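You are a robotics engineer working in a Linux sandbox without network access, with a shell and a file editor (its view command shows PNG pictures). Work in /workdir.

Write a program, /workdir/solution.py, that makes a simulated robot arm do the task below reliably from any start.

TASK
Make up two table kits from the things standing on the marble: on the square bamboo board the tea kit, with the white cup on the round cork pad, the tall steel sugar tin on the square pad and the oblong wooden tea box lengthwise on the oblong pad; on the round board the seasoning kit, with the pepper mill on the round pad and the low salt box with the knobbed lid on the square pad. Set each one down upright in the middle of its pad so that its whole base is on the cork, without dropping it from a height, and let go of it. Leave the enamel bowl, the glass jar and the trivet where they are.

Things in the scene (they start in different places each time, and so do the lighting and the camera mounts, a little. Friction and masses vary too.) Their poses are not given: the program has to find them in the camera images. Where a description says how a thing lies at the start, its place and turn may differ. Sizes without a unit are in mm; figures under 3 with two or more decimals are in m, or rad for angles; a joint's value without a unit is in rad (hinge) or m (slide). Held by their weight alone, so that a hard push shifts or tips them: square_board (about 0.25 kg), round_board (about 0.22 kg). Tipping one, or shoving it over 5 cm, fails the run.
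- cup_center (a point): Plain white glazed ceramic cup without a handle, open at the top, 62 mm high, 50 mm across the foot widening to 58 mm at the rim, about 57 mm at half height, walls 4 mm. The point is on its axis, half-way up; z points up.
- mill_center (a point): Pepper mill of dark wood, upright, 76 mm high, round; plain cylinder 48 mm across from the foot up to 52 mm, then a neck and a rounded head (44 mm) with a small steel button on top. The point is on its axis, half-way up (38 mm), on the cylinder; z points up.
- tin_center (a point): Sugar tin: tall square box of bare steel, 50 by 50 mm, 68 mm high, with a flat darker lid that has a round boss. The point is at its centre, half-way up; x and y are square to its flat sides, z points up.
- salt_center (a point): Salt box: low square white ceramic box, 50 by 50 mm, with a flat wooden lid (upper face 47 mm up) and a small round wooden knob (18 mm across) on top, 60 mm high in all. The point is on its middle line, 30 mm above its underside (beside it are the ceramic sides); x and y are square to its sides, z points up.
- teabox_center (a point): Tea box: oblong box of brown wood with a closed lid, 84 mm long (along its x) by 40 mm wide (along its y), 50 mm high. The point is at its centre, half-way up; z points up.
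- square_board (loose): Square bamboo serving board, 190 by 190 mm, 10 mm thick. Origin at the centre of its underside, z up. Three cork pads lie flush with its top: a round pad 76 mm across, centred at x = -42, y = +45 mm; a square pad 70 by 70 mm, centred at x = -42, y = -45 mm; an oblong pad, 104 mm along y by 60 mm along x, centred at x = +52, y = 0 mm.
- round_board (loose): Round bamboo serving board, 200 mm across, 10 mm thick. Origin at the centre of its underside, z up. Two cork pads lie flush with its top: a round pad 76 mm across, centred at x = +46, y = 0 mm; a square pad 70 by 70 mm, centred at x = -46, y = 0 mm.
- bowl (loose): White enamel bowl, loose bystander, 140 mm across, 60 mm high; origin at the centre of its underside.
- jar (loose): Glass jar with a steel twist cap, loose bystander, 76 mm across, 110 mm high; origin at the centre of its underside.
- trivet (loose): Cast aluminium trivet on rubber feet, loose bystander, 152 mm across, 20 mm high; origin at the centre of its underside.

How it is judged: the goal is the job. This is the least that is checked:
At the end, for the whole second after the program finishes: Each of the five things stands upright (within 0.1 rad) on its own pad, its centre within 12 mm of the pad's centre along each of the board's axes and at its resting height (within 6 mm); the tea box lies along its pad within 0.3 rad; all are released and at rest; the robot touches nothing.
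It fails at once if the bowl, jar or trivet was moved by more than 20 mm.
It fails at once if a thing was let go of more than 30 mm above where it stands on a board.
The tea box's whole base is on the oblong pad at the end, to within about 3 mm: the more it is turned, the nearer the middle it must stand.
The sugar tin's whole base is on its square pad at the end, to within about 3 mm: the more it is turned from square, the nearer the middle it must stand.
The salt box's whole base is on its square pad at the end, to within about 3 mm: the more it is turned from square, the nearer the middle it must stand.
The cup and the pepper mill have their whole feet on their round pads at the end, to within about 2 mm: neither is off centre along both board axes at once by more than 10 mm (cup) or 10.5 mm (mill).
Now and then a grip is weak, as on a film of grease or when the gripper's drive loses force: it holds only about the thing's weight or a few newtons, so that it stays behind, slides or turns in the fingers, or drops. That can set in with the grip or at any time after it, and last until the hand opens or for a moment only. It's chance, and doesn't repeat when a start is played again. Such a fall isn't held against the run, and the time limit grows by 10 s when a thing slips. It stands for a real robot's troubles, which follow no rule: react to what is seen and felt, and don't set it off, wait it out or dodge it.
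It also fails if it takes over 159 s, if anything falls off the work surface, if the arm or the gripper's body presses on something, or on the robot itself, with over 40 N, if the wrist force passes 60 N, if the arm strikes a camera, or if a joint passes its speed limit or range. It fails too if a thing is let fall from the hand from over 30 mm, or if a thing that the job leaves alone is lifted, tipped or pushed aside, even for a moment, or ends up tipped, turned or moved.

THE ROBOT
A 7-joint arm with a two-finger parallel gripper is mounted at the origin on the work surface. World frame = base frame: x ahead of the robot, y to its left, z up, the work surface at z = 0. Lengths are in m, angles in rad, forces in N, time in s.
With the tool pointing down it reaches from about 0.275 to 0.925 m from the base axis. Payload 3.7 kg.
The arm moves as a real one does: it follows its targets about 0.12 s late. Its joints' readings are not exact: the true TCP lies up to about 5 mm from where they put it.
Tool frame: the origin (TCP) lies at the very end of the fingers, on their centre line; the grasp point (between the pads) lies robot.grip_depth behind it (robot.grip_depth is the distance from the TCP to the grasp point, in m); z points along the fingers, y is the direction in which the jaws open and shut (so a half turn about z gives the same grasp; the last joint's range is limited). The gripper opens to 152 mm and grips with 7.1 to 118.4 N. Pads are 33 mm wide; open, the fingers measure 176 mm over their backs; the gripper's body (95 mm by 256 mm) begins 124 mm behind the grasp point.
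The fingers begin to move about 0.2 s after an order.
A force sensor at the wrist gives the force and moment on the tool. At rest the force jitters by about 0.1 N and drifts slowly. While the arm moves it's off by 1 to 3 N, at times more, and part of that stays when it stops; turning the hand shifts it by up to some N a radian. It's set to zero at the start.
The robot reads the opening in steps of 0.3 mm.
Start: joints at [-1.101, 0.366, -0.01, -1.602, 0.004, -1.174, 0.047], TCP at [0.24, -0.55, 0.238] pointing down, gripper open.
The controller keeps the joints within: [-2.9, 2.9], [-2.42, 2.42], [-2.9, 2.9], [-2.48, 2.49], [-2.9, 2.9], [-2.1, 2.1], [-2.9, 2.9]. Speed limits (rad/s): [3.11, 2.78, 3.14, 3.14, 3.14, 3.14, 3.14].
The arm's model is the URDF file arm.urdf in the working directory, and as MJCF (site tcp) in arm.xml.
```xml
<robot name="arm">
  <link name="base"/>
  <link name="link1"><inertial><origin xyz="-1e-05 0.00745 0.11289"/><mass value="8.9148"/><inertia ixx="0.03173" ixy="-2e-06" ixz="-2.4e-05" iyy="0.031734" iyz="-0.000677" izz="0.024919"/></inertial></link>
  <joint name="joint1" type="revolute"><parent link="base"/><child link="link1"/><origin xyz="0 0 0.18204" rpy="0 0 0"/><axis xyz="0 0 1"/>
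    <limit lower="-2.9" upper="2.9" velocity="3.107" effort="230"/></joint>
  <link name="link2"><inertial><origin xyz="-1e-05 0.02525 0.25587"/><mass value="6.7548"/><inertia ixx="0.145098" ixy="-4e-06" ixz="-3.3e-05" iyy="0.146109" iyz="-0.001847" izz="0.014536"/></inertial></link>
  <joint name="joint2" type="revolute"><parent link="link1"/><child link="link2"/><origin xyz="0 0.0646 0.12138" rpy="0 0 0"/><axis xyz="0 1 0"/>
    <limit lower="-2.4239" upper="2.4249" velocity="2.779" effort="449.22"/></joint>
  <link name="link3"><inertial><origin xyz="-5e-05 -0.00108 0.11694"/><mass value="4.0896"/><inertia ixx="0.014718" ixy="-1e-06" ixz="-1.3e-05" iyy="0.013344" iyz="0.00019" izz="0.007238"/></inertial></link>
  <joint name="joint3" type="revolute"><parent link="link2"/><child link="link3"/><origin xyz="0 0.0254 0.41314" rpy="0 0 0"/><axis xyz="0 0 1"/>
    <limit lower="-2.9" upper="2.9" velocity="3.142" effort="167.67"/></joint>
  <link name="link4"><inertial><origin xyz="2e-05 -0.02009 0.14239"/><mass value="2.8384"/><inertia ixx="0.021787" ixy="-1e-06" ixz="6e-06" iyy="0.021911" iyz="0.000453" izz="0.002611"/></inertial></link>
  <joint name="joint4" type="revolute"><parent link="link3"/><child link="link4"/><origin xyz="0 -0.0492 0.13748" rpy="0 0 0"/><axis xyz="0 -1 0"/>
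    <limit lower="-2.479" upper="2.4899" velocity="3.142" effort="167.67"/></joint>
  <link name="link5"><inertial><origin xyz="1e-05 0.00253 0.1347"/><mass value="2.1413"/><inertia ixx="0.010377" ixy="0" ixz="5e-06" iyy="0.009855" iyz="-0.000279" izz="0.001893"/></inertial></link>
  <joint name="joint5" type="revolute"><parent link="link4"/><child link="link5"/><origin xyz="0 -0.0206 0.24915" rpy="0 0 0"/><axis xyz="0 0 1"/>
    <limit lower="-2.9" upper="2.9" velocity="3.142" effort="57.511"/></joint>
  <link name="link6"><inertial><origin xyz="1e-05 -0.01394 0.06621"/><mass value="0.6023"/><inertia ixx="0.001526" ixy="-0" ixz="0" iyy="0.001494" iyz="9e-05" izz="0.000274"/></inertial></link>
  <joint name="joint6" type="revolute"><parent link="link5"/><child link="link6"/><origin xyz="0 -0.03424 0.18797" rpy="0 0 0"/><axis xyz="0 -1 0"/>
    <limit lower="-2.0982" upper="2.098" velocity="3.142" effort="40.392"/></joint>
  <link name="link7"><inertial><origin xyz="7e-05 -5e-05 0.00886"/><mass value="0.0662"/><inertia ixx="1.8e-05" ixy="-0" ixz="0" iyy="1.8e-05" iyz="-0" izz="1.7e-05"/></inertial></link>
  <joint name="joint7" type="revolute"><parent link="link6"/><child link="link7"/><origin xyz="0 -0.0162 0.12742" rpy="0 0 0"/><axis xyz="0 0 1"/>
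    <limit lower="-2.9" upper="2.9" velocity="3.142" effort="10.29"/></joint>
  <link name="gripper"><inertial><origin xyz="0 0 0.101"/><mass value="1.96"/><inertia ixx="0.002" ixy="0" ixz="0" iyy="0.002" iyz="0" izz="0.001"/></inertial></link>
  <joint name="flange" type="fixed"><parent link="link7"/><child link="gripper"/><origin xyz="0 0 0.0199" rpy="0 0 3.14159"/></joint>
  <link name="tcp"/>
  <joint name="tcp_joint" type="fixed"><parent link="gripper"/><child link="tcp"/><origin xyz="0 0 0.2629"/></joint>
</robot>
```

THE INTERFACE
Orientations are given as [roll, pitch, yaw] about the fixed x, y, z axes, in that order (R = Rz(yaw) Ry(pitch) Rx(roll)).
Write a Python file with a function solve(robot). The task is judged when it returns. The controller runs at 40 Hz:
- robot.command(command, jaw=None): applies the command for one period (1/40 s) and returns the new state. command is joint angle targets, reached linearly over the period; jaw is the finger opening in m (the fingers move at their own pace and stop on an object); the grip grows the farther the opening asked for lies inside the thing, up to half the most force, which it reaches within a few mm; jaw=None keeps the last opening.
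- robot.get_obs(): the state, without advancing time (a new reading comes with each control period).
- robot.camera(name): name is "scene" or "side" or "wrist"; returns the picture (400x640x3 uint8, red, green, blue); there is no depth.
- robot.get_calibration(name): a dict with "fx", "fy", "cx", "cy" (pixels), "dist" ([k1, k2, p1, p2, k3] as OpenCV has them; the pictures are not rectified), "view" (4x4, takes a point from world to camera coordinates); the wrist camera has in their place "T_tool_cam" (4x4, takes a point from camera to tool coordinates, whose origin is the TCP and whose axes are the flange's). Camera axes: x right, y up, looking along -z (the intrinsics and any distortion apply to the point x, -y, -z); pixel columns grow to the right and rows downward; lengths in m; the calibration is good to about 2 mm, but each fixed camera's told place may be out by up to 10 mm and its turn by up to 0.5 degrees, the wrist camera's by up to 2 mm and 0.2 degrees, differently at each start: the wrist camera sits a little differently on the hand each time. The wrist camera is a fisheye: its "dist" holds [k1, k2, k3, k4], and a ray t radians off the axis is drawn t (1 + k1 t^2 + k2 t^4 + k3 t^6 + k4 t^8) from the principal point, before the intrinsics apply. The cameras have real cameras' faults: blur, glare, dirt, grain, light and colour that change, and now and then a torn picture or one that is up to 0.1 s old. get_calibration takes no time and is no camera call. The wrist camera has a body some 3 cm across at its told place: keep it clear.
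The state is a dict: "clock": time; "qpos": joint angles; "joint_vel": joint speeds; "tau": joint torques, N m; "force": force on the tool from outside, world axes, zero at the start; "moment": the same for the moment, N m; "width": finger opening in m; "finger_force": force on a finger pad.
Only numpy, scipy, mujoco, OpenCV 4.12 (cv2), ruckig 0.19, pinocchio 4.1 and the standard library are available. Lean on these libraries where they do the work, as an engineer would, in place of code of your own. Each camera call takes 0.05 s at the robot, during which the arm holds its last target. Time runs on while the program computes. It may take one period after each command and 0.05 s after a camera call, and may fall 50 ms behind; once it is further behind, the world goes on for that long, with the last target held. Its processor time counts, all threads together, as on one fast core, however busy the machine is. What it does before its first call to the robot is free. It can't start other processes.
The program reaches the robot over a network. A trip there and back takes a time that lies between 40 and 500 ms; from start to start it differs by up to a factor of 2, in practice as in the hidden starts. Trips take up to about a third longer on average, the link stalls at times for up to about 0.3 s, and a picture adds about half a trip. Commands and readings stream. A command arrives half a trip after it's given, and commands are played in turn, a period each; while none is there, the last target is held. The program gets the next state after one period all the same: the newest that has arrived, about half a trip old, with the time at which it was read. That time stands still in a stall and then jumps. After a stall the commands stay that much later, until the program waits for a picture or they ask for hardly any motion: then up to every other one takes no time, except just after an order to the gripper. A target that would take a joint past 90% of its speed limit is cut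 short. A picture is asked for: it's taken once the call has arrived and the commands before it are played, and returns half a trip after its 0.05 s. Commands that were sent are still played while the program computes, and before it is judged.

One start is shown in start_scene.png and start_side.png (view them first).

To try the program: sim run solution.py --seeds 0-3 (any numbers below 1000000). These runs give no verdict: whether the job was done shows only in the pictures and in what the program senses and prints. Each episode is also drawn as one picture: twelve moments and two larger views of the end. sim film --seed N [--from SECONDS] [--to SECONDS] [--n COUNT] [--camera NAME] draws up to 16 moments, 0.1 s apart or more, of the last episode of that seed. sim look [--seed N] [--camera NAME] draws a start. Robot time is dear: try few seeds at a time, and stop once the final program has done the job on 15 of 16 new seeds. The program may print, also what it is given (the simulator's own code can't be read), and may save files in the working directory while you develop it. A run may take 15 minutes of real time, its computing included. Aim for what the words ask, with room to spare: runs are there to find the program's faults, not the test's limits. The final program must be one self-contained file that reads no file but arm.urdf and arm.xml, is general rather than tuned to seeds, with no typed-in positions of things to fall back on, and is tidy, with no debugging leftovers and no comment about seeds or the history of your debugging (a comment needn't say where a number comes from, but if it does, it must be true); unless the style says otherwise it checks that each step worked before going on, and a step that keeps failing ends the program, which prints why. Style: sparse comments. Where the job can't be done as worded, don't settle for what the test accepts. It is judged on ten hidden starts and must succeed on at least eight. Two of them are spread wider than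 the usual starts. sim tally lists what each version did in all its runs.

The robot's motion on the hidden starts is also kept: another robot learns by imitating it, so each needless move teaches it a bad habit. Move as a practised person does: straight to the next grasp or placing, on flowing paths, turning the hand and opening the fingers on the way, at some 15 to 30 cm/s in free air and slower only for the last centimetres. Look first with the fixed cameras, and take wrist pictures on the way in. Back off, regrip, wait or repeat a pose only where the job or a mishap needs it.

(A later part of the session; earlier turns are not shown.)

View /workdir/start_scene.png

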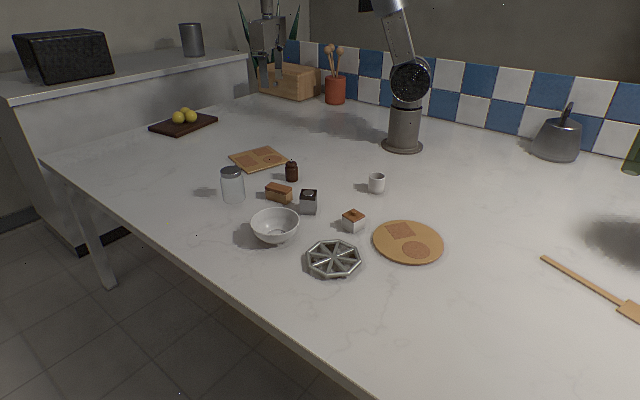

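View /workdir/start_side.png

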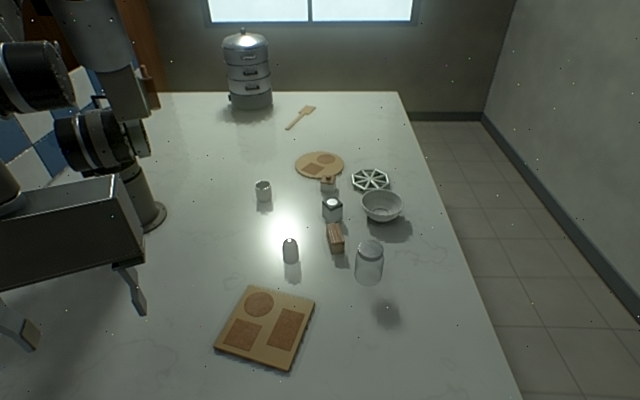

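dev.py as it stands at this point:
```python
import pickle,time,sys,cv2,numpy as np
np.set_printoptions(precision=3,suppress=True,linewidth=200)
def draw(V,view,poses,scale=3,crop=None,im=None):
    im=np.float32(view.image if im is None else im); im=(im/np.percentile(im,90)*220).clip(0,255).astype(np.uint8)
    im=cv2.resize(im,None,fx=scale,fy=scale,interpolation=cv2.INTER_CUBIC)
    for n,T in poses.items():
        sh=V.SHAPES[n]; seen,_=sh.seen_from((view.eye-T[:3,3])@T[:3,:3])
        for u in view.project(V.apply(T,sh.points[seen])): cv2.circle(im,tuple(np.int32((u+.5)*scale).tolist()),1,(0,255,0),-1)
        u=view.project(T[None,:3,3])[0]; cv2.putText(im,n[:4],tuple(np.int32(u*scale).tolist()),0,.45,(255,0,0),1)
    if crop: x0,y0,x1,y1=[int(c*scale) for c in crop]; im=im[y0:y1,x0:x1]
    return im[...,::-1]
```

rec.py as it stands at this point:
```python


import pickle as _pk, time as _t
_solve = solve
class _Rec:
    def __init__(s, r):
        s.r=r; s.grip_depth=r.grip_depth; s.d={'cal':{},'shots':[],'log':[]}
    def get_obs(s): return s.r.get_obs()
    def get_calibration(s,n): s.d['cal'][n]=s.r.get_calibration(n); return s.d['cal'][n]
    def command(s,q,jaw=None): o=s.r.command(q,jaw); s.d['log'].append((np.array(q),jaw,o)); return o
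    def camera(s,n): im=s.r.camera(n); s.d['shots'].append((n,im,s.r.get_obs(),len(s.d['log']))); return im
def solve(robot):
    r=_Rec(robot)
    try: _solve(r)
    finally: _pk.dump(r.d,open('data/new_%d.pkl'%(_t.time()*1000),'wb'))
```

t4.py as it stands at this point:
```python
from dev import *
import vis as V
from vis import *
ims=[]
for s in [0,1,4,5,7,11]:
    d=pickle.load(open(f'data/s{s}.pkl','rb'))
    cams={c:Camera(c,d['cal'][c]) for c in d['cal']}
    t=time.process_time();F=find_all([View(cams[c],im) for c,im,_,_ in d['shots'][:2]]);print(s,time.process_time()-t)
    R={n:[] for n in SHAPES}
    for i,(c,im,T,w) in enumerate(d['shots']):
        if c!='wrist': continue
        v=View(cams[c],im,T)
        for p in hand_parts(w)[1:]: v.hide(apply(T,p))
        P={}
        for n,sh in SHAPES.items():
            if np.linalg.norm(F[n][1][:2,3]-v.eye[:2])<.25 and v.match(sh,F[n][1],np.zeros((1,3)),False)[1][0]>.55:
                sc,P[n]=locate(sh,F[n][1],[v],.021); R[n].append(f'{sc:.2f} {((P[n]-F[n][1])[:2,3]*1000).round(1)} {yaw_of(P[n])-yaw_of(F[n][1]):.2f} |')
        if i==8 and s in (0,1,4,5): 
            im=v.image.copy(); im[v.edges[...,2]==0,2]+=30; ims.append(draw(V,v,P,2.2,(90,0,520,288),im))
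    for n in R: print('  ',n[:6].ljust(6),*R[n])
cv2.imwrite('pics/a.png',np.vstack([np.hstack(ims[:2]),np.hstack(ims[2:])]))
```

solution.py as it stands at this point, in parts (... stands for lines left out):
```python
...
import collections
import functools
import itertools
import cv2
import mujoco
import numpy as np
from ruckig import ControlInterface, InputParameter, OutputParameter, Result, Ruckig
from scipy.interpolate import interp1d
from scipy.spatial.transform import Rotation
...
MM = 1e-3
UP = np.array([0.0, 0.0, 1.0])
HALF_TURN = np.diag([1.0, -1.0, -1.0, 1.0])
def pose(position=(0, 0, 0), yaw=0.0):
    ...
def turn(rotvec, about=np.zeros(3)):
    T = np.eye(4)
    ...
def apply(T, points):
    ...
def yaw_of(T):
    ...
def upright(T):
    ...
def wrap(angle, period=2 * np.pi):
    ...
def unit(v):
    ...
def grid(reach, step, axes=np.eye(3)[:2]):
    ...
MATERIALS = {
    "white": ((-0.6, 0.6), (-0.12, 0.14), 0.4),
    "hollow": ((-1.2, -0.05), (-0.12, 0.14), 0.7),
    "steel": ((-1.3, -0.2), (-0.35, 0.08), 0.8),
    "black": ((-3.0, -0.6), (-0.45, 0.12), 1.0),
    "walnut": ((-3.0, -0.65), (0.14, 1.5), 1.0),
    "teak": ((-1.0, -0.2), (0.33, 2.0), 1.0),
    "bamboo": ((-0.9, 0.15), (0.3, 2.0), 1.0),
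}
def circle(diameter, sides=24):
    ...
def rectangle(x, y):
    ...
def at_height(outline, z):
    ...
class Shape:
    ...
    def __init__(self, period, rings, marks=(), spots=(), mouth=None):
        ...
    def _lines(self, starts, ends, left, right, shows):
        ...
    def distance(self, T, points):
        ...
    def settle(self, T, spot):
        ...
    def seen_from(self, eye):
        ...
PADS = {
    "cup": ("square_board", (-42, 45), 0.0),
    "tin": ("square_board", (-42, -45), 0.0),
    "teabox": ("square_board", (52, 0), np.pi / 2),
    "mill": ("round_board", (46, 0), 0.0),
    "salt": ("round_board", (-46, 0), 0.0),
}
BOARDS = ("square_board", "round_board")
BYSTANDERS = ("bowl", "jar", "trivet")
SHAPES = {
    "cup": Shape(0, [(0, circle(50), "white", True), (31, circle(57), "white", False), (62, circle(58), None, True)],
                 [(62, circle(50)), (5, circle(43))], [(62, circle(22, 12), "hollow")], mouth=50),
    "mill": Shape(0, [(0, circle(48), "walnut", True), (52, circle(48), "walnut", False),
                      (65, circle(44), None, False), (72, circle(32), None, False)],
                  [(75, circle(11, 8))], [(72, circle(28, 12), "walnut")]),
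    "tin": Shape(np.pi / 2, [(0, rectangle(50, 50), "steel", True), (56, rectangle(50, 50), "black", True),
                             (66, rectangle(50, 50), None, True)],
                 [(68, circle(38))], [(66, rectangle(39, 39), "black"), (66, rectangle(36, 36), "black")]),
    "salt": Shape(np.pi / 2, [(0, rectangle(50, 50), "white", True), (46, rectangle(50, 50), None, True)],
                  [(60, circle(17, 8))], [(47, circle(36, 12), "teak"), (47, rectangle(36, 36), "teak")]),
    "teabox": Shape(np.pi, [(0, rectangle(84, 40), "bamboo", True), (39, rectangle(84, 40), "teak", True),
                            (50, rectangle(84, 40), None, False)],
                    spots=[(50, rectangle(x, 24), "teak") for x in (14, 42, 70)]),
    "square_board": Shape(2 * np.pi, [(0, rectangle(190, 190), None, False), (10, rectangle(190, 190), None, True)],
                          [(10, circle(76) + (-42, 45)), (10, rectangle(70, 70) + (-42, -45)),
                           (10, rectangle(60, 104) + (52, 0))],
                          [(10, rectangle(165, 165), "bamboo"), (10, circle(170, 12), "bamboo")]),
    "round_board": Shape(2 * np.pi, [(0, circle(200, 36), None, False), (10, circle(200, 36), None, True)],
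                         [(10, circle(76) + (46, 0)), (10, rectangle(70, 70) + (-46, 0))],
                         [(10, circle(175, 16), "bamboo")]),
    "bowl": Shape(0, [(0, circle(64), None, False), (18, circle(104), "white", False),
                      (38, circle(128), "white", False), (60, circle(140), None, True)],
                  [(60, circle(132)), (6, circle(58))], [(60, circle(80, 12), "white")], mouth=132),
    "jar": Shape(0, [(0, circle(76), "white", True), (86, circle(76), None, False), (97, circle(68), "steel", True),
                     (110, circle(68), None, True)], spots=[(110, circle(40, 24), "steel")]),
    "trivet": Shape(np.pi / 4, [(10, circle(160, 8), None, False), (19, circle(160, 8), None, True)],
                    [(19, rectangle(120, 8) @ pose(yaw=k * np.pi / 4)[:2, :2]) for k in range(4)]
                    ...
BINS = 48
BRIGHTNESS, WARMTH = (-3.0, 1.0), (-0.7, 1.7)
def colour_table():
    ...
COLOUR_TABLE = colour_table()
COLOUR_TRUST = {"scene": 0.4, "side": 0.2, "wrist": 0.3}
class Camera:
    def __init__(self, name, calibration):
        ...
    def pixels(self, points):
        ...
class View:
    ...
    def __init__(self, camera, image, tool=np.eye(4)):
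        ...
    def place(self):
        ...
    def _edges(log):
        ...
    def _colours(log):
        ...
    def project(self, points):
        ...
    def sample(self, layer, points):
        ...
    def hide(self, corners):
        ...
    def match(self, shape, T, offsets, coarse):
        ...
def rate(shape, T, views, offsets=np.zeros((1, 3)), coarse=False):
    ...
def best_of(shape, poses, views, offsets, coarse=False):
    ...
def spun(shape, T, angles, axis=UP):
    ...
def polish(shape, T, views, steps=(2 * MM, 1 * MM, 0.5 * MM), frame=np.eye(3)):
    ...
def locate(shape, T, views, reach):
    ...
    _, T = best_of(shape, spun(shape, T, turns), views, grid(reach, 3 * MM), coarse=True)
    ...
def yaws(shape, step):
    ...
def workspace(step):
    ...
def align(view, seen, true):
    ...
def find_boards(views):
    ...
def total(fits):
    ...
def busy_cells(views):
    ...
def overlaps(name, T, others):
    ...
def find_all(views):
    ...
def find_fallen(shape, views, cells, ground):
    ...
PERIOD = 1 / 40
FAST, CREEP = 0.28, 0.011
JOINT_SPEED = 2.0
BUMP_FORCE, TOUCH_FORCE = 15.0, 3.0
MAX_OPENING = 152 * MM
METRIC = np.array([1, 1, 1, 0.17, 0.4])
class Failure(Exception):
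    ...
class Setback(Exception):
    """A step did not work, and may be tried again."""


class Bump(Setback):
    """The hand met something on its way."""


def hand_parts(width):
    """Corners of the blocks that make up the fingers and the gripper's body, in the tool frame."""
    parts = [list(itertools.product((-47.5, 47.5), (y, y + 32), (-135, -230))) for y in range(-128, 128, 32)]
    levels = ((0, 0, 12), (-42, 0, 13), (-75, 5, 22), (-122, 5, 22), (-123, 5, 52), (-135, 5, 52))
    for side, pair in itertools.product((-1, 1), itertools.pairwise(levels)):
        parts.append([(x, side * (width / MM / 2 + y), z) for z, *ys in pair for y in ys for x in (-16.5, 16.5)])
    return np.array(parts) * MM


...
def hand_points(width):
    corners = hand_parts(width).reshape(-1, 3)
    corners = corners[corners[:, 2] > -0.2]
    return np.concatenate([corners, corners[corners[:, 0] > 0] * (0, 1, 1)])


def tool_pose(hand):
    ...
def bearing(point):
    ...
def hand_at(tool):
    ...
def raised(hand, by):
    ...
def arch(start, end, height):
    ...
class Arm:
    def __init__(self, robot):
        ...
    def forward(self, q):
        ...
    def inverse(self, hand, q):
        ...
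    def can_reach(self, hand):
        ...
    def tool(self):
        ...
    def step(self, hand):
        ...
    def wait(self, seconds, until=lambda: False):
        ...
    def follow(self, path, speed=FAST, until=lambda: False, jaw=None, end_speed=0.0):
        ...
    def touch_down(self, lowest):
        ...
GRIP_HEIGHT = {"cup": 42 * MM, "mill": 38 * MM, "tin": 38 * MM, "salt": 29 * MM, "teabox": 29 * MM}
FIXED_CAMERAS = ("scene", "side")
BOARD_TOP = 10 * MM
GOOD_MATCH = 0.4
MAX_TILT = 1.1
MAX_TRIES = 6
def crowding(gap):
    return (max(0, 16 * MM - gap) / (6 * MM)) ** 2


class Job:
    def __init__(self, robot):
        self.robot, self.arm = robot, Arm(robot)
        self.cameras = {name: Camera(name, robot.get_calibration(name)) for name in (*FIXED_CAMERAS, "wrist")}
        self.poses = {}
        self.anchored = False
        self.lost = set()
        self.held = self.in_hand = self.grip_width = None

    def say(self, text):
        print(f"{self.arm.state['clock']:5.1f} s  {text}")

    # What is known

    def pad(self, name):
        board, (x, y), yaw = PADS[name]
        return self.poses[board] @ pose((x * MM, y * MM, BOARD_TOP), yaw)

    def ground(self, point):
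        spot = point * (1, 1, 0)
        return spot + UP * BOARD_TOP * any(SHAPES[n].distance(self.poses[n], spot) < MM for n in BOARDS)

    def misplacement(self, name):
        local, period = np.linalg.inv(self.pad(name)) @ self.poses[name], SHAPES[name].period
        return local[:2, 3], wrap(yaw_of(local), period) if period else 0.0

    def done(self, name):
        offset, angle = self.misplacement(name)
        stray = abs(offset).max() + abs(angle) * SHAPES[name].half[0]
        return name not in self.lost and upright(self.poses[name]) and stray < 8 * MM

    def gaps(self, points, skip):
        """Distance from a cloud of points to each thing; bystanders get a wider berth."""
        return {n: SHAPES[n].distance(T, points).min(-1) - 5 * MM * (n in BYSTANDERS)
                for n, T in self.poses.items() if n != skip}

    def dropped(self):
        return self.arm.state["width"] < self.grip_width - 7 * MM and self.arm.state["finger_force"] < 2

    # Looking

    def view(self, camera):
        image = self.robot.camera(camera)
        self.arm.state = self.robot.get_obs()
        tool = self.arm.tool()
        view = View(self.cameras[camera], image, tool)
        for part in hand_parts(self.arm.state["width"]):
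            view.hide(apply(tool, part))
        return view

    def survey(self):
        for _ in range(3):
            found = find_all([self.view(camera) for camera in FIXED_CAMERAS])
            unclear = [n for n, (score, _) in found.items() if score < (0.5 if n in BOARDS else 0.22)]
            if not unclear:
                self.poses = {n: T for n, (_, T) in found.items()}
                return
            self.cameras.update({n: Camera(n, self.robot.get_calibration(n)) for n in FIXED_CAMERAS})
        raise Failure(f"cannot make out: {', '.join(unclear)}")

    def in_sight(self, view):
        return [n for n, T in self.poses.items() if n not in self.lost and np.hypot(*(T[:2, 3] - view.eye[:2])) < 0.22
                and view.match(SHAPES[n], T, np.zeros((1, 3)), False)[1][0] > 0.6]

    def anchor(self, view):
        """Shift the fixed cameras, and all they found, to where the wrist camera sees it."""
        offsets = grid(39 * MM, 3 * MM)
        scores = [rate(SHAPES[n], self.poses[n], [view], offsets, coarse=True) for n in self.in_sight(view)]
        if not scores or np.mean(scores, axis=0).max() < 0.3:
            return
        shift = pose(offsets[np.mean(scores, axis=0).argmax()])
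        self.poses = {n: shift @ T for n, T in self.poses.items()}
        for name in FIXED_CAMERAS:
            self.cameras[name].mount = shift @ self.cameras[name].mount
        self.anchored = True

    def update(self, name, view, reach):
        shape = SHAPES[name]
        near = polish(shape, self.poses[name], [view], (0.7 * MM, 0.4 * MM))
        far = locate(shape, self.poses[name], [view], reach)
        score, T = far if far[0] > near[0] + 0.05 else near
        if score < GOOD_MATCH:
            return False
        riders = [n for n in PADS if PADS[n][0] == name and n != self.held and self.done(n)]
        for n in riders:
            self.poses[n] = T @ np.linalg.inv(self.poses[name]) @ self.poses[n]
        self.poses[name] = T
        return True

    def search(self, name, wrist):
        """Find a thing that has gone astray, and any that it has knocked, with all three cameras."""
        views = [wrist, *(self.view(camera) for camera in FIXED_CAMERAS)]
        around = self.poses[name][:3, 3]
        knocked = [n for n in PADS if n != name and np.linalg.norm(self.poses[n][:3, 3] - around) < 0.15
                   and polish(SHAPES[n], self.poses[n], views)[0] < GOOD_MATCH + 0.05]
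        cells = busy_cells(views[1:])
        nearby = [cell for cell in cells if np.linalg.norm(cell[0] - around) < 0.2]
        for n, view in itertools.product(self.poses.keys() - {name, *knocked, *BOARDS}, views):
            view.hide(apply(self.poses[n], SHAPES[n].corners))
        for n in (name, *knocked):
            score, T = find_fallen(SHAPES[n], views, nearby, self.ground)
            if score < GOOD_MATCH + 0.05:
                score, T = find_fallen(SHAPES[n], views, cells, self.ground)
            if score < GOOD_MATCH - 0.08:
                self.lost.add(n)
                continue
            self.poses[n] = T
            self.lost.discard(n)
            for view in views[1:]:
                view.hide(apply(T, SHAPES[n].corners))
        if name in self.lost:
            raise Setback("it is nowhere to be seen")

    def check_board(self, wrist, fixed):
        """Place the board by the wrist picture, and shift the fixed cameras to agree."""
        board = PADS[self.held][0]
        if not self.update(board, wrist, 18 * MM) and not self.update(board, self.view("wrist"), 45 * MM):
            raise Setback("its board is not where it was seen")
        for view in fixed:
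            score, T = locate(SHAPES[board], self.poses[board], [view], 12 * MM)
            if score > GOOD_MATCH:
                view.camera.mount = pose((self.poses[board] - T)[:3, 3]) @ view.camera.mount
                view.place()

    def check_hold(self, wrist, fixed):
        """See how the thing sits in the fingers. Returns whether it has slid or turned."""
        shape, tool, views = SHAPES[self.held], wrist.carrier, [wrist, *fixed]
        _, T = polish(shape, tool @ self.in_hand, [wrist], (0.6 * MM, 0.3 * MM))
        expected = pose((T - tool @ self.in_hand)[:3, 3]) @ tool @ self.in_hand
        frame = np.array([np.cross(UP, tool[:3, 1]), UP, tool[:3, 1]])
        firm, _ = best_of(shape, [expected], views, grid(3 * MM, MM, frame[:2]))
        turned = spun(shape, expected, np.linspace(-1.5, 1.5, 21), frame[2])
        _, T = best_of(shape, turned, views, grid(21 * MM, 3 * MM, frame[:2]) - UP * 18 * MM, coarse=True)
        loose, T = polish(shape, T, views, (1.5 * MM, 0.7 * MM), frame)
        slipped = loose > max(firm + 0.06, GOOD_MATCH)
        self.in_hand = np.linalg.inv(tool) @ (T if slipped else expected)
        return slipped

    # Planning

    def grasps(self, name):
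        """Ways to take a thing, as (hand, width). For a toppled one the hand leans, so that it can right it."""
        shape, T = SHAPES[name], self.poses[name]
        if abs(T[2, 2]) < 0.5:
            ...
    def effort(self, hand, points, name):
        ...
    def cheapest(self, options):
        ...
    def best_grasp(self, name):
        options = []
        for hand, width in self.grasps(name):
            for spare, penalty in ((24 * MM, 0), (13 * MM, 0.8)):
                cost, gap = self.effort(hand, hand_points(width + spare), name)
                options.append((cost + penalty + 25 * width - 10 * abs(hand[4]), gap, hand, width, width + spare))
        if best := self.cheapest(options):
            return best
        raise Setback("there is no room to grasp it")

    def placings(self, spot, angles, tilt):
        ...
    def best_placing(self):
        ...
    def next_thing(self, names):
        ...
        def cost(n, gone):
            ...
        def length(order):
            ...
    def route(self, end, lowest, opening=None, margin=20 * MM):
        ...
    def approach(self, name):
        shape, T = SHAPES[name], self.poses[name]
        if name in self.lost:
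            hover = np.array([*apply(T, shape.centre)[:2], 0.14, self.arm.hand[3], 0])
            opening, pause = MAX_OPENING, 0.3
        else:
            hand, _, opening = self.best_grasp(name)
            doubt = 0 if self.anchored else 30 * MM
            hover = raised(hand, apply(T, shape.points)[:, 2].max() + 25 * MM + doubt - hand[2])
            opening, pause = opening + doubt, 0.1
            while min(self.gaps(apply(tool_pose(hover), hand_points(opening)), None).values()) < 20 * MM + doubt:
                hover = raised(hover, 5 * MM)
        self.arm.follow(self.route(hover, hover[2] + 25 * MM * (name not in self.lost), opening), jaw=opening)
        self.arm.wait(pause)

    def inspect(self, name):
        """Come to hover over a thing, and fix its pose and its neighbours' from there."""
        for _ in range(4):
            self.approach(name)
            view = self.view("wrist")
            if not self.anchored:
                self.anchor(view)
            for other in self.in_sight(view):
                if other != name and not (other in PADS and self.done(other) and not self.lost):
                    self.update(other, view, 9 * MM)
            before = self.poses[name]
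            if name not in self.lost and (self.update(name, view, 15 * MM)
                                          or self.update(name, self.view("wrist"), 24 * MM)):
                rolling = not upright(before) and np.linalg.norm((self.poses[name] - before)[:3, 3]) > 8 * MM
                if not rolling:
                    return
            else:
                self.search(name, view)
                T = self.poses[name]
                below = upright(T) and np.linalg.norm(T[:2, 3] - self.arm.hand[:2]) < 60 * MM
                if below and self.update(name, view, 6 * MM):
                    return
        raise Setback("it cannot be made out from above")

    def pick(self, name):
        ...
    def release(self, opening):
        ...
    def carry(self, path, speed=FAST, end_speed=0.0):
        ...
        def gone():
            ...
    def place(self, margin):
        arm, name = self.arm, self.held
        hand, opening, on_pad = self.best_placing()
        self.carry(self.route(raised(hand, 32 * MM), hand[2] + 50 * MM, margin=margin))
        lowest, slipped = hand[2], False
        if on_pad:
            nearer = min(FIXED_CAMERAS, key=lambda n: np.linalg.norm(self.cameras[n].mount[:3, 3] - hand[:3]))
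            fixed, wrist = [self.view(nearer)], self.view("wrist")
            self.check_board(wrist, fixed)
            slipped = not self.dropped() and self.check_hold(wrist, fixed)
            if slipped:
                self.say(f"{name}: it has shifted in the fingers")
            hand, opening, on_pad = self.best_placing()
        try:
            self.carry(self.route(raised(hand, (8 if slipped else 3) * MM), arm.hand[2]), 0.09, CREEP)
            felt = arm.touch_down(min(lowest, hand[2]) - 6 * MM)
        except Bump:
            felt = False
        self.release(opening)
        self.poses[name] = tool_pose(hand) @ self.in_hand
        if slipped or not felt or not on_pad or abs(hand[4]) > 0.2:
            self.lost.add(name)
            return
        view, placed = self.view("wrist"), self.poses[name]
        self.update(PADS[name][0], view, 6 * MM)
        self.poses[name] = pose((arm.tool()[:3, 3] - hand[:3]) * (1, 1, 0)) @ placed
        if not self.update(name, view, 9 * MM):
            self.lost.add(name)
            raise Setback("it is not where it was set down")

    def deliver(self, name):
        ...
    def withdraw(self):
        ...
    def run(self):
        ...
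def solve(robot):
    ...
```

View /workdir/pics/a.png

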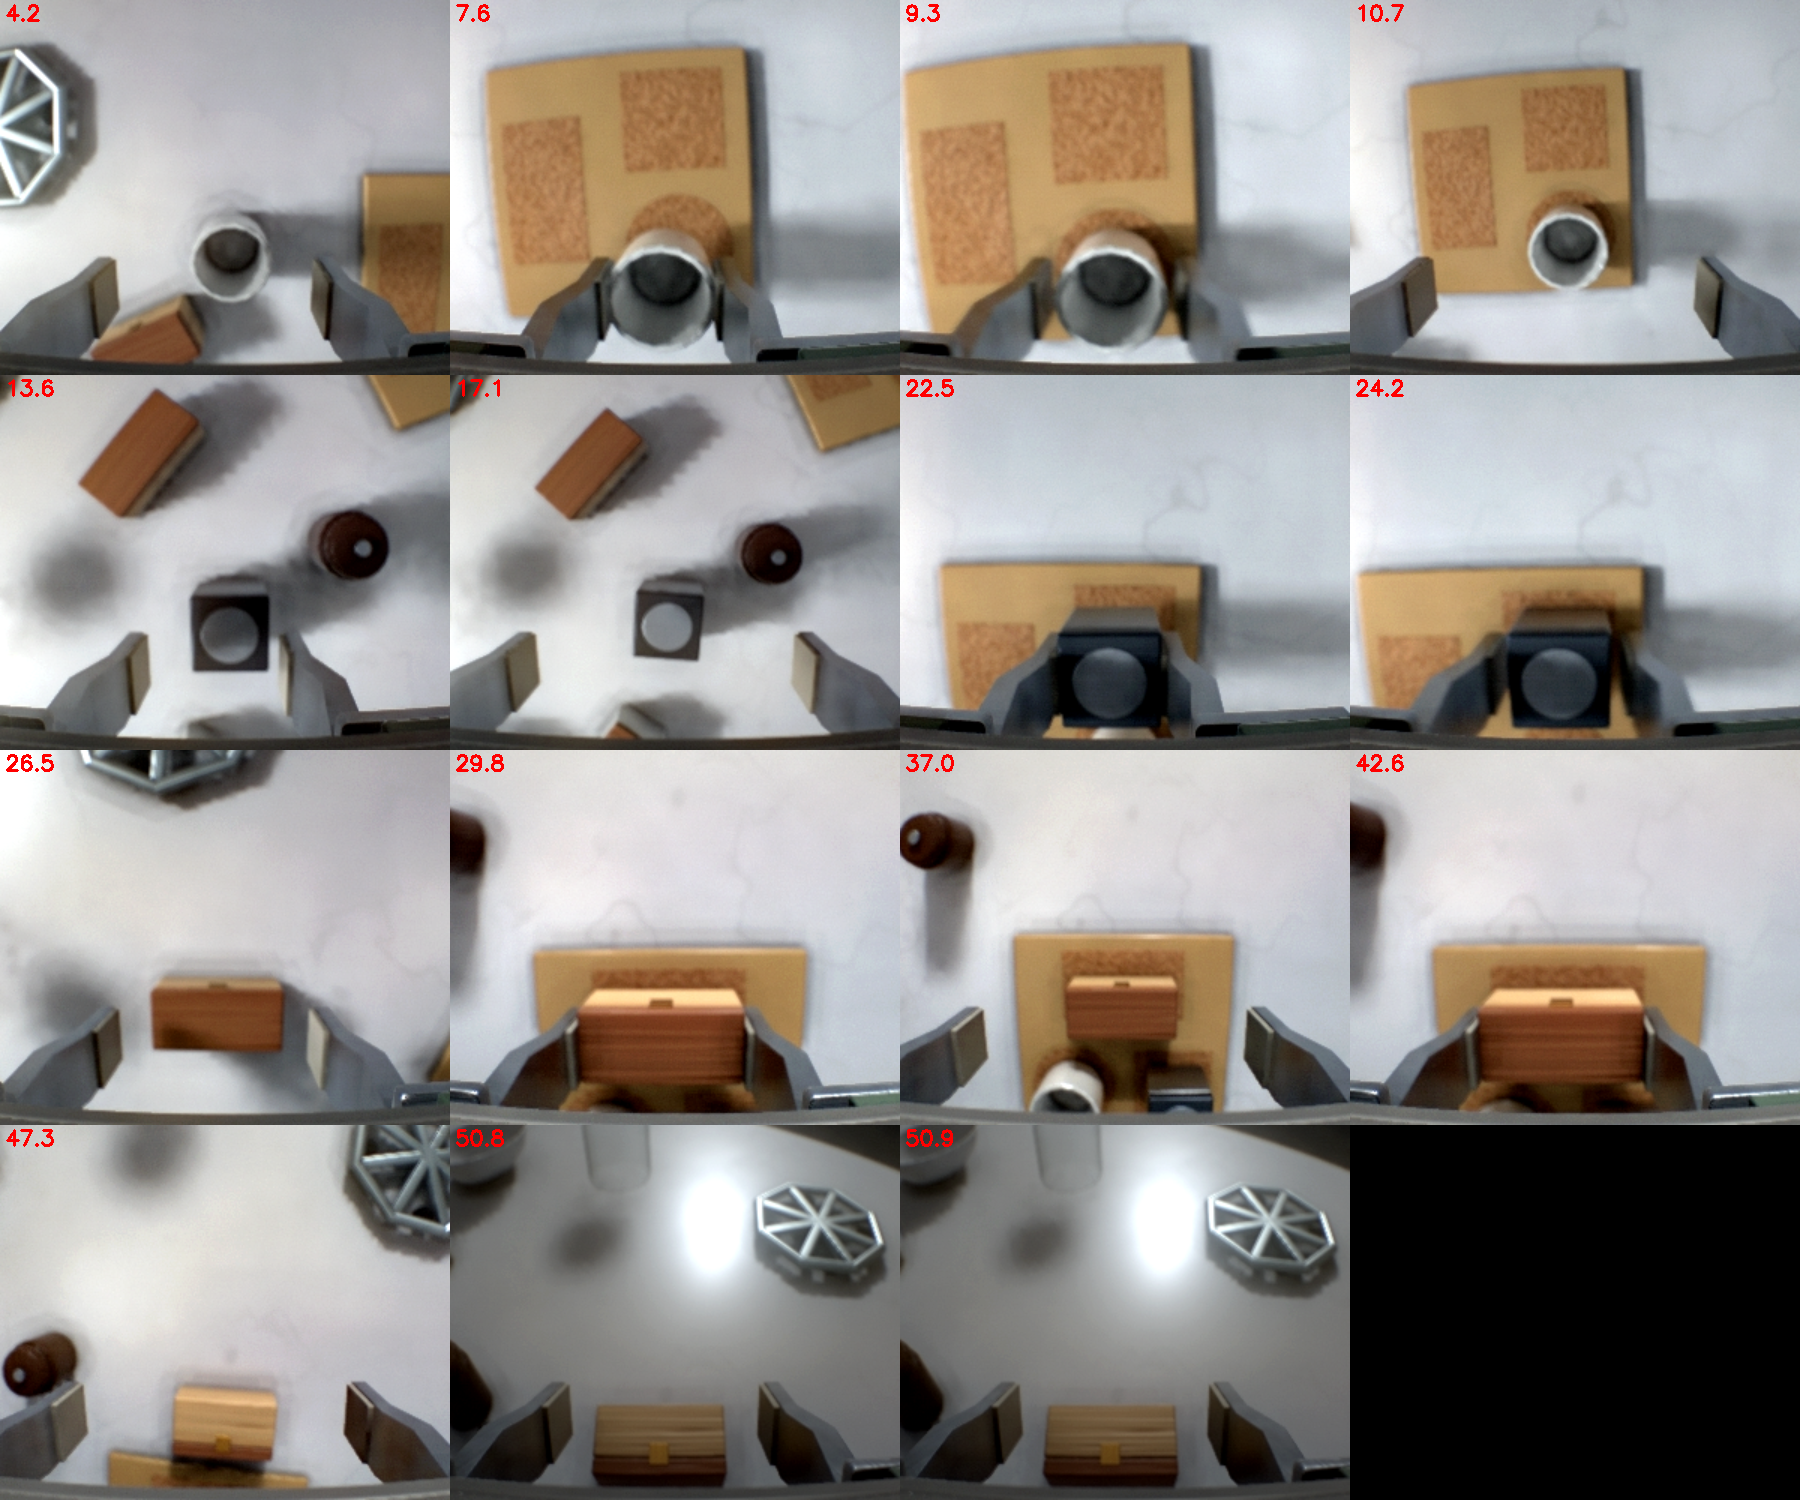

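```bash
cd /workdir; cat > t6.py <<'E'
from dev import *
import work as V
from work import *
d=pickle.load(open('data/r1a.pkl','rb'))
class R: get_obs=lambda s:d['log'][0][2]
A=Arm(R()); L=[]
for n,im,o,_ in d['shots']:
    if 29<o['clock']<30 or 22<o['clock']<23:
        tool=A.forward(o['qpos']); c=Camera(n,d['cal'][n]); v=View(c,im,tool)
        for p in hand_parts(o['width']): v.hide(apply(tool,p))
        im=im.copy() if c.fisheye else cv2.undistort(im,c.K,c.dist); im[:len(v.edges)][v.edges[...,2]==0,2]+=25
        L.append(draw(V,v,{},1.5,None,im))
        if c.fisheye: print(v.project(apply(tool,hand_parts(.05)[4])))
cv2.imwrite('pics/a.png',np.vstack([np.hstack(L[:2]),np.hstack(L[2:])]))
E
python3 t6.py
```

View /workdir/pics/a.png

```text
[[295.282 389.353]
 [283.417 557.957]
 [356.583 388.539]
 [379.23  554.77 ]
 [287.386 214.915]
 [206.002 462.327]
 [371.936 214.837]
 [510.171 436.995]]
[[295.282 389.353]
 [283.417 557.957]
 [356.583 388.539]
 [379.23  554.77 ]
 [287.386 214.915]
 [206.002 462.327]
 [371.936 214.837]
 [510.171 436.995]]
```

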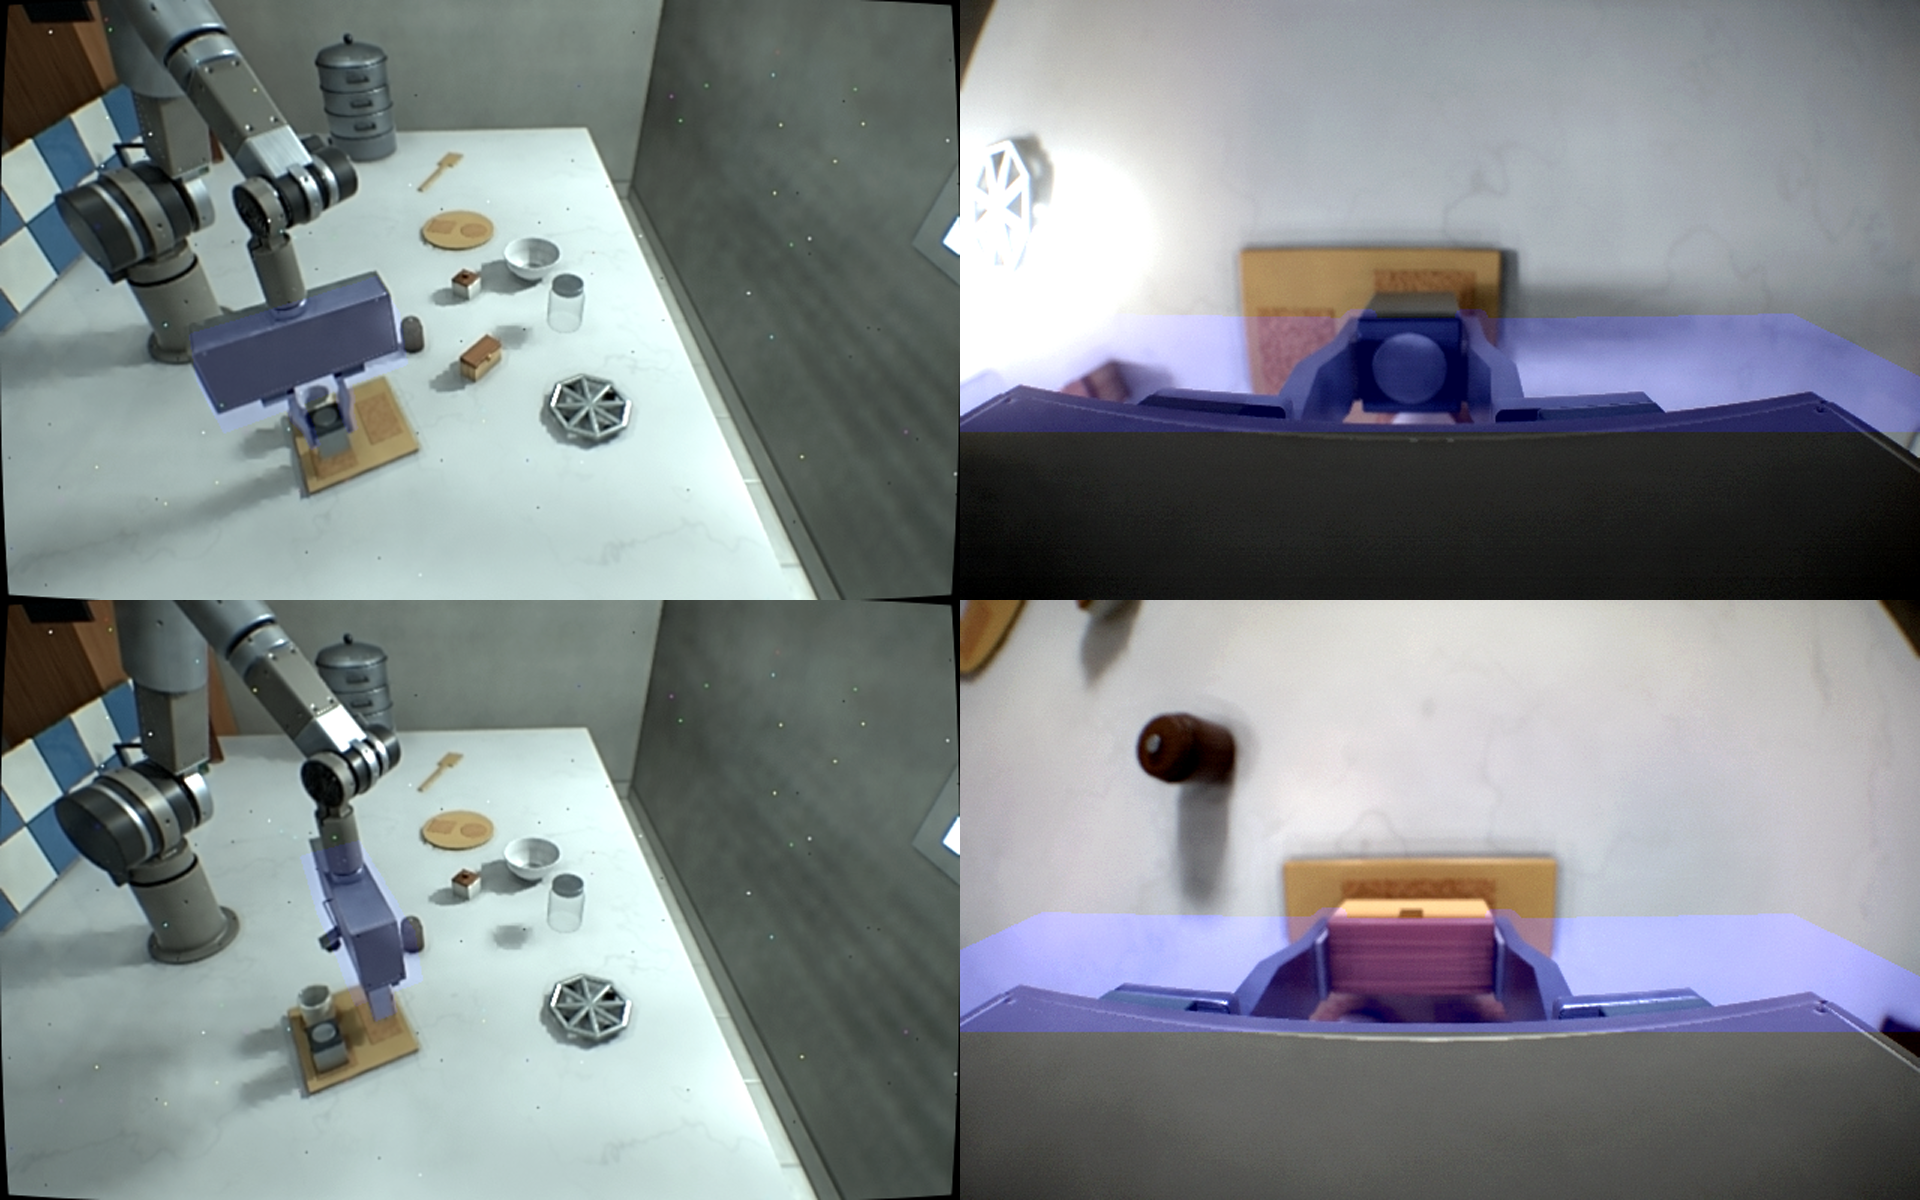

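```bash
cd /workdir; python3 - <<'E'
s=open('work.py').read()
def rep(a,b):
    global s
    assert s.count(a)==1,(s.count(a),a); s=s.replace(a,b)
rep('''def hand_parts(width):''','''def hand_parts(width, body=21):''')
rep('''gripper's body, in the tool frame."""''','''gripper's body, in the tool frame.

    body: its half thickness in mm; by default only as much as blocks the wrist camera's view.
    """''')
rep("itertools.product((-47.5, 47.5), (y","itertools.product((-body, body), (y")
rep("corners = hand_parts(width).reshape","corners = hand_parts(width, body=47.5).reshape")
rep("cost + penalty + 25 * width","cost + penalty + 50 * width")
rep('''            nearer = min(FIXED_CAMERAS, key=lambda n: np.linalg.norm(self.cameras[n].mount[:3, 3] - hand[:3]))
            fixed, wrist = [self.view(nearer)], self.view("wrist")
            self.check_board(wrist, fixed)
            slipped = not self.dropped() and self.check_hold(wrist, fixed)
            if slipped:
                self.say(f"{name}: it has shifted in the fingers")
''','''            slipped = self.check_load()
''')
a=s.index("    def check_board("); b=s.index("    # Planning")
s=s[:a]+'''    def register(self, view, board):
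        """Shift a fixed camera so that it sees the board where the wrist camera does."""
        score, T = locate(SHAPES[board], self.poses[board], [view], 12 * MM)
        if score > GOOD_MATCH:
            view.camera.mount = pose((self.poses[board] - T)[:3, 3]) @ view.camera.mount
            view.place()
        return view

    def shifted_load(self, expected, views):
        """The load's pose if it has clearly slid or turned between the fingers, else None."""
        shape, across = SHAPES[self.held], views[0].carrier[:3, 1]
        frame = np.array([np.cross(UP, across), UP, across])
        firm, _ = best_of(shape, [expected], views, grid(3 * MM, MM, frame[:2]))
        turned = spun(shape, expected, np.linspace(-1.5, 1.5, 21), across)
        _, T = best_of(shape, turned, views, grid(18 * MM, 3 * MM, frame[:2]) - UP * 15 * MM, coarse=True)
        loose, T = polish(shape, T, views, (1.5 * MM, 0.7 * MM), frame)
        self.say(f"   hold {self.held} {firm:.2f} {loose:.2f} {((apply(T, shape.centre) - apply(expected, shape.centre)) / MM).round(1)} {np.arccos(T[2, 2].clip(-1, 1)):.2f} w {self.arm.state['width']:.4f} ff {self.arm.state['finger_force']:.0f}")  # DEV
        return T if loose > max(firm + 0.07, GOOD_MATCH) else None

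    def check_load(self):
        """From above the pad, fix the board's pose and the load's. Returns whether the load has shifted."""
        def side_on(camera):
            x, y, _ = apply(np.linalg.inv(tool_pose(self.arm.hand)), self.cameras[camera].mount[:3, 3])
            return abs(x) / np.hypot(x, y) ** 1.5

        worse, better = sorted(FIXED_CAMERAS, key=side_on)
        fixed, wrist = self.view(better), self.view("wrist")
        board, tool = PADS[self.held][0], wrist.carrier
        if not self.update(board, wrist, 18 * MM) and not self.update(board, self.view("wrist"), 45 * MM):
            raise Setback("its board is not where it was seen")
        expected = tool @ self.in_hand
        _, expected = best_of(SHAPES[self.held], [expected], [wrist], grid(2.5 * MM, 0.5 * MM))
        views = [wrist, self.register(fixed, board)]
        shifted = self.shifted_load(expected, views)
        if shifted is not None:
            shifted = self.shifted_load(expected, views + [self.register(self.view(worse), board)])
        if shifted is not None:
            self.say(f"{self.held}: it has shifted in the fingers")
        self.in_hand = np.linalg.inv(tool) @ (expected if shifted is None else shifted)
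        return shifted is not None

'''+s[b:]
rep('''        nearby = [cell for cell in cells if np.linalg.norm(cell[0] - around) < 0.2]
''','''        nearby = [cell for cell in cells if np.linalg.norm(cell[0] - around) < 0.2]
        areas = ([(around, grid(36 * MM, 4 * MM))], nearby, cells)
''')
rep('''            score, T = find_fallen(SHAPES[n], views, nearby, self.ground)
            if score < GOOD_MATCH + 0.05:
                score, T = find_fallen(SHAPES[n], views, cells, self.ground)
''','''            fits = []
            for area, enough in zip(areas, (0.5 if n == "cup" else 0.64, 0.45, 0)):
                fits.append(find_fallen(SHAPES[n], views, area, self.ground))
                score, T = max(fits, key=lambda fit: fit[0])
                if score > enough:
                    break
''')
rep('''            opening, pause = opening + doubt, 0.1
''','''            hover[:2] -= 0.06 * tool_pose(hand)[:2, 2]
            opening, pause = opening + doubt, 0.1
''')
rep("        for _ in range(4):\n            self.approach","        for _ in range(3):\n            self.approach")
open('work.py','w').write(s)
r=open('rec.py').read().replace("s.d['shots'].append((n,im,s.r.get_obs(),len(s.d['log'])));","len(s.d['shots'])<78 and s.d['shots'].append((n,im,s.r.get_obs(),len(s.d['log'])));")
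open('rec.py','w').write(r)
E
cat > t7.py <<'E'
from dev import *
from work import *
S={n:[] for n in SHAPES}
for s in [0,1,4,5,7,11]:
    d=pickle.load(open(f'data/s{s}.pkl','rb')); cams={c:Camera(c,d['cal'][c]) for c in d['cal']}
    F=find_all([View(cams[c],im) for c,im,_,_ in d['shots'][:2]])
    for c,im,T,w in d['shots'][2:-2]:
        v=View(cams[c],im,T)
        for p in hand_parts(w): v.hide(apply(T,p))
        for n,sh in SHAPES.items():
            if (c!='wrist' or np.linalg.norm(F[n][1][:2,3]-v.eye[:2])<.3) and v.match(sh,F[n][1],np.zeros((1,3)),False)[1][0]>.7: S[n].append((v,locate(sh,F[n][1],[v],.021)[1]))
M={'trivet':(lambda o,i,z,z0,w:Shape(np.pi/4,[(z0,circle(o,8),None,False),(z,circle(o,8),None,True)],[(z,rectangle(120,w)@pose(yaw=k*np.pi/4)[:2,:2]) for k in range(4)]+[(z,circle(i,8))],[(19,circle(100,12),"steel")]),[160,140,19,10,8]),
'tin':(lambda l,t,b:Shape(np.pi/2,[(0,rectangle(50,50),"steel",True),(l,rectangle(50,50),"black",True),(t,rectangle(50,50),None,True)],[(68,circle(b))],[(66,rectangle(39,39),"black")]),[56,66,38]),
'cup':(lambda z,f:Shape(0,[(0,circle(50),"white",True),(31,circle(57),"white",False),(62,circle(58),None,True)],[(62,circle(50)),(z,circle(f))],[(62,circle(22,12),"hollow")],mouth=50),[5,43]),
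'teabox':(lambda l:Shape(np.pi,[(0,rectangle(84,40),"bamboo",True),(l,rectangle(84,40),"teak",True),(50,rectangle(84,40),None,False)],spots=[(50,rectangle(x,24),"teak") for x in (14,42,70)]),[39]),
'salt':(lambda l,k:Shape(np.pi/2,[(0,rectangle(50,50),"white",True),(l,rectangle(50,50),None,True)],[(k,circle(17,8))],[(47,circle(36,12),"teak")]),[46,60])}
for n,(mk,p) in M.items():
    f=lambda p:(lambda sh:np.mean([locate(sh,T,[v],.009)[0] for v,T in S[n]]))(mk(*p))
    for i in range(len(p)):
        ds=[-6,-4,-2,-1,0,1,2,4,6]; r=[f(p[:i]+[p[i]+d]+p[i+1:]) for d in ds]; print(n,i,p[i],np.round(r,3)); p[i]+=ds[np.argmax(r)]
    print(p)
E
OPENBLAS_NUM_THREADS=1 python3 t7.py
```

```text
trivet 0 160 [0.503 0.501 0.499 0.498 0.498 0.497 0.494 0.492 0.49 ]
trivet 1 140 [0.502 0.5   0.501 0.502 0.503 0.504 0.505 0.509 0.516]
trivet 2 19 [0.543 0.531 0.518 0.518 0.516 0.514 0.517 0.525 0.528]
trivet 3 10 [0.527 0.532 0.536 0.54  0.543 0.547 0.551 0.54  0.536]
trivet 4 8 [0.546 0.538 0.542 0.546 0.551 0.556 0.56  0.555 0.539]
[154, 146, 13, 12, 10]
tin 0 56 [0.804 0.814 0.825 0.831 0.837 0.841 0.844 0.843 0.838]
tin 1 66 [0.875 0.867 0.857 0.851 0.844 0.834 0.823 0.799 0.777]
tin 2 38 [0.815 0.841 0.869 0.877 0.875 0.864 0.845 0.811 0.795]
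[58, 60, 37]
cup 0 5 [0.573 0.57  0.567 0.567 0.569 0.573 0.577 0.584 0.591]
cup 1 43 [0.567 0.566 0.577 0.585 0.591 0.596 0.599 0.596 0.589]
[11, 45]
teabox 0 39 [0.792 0.802 0.814 0.82  0.825 0.831 0.836 0.839 0.834]
[43]
salt 0 46 [0.739 0.726 0.716 0.712 0.708 0.704 0.697 0.686 0.674]
salt 1 60 [0.752 0.751 0.745 0.742 0.739 0.738 0.736 0.733 0.729]
[40, 54]
```

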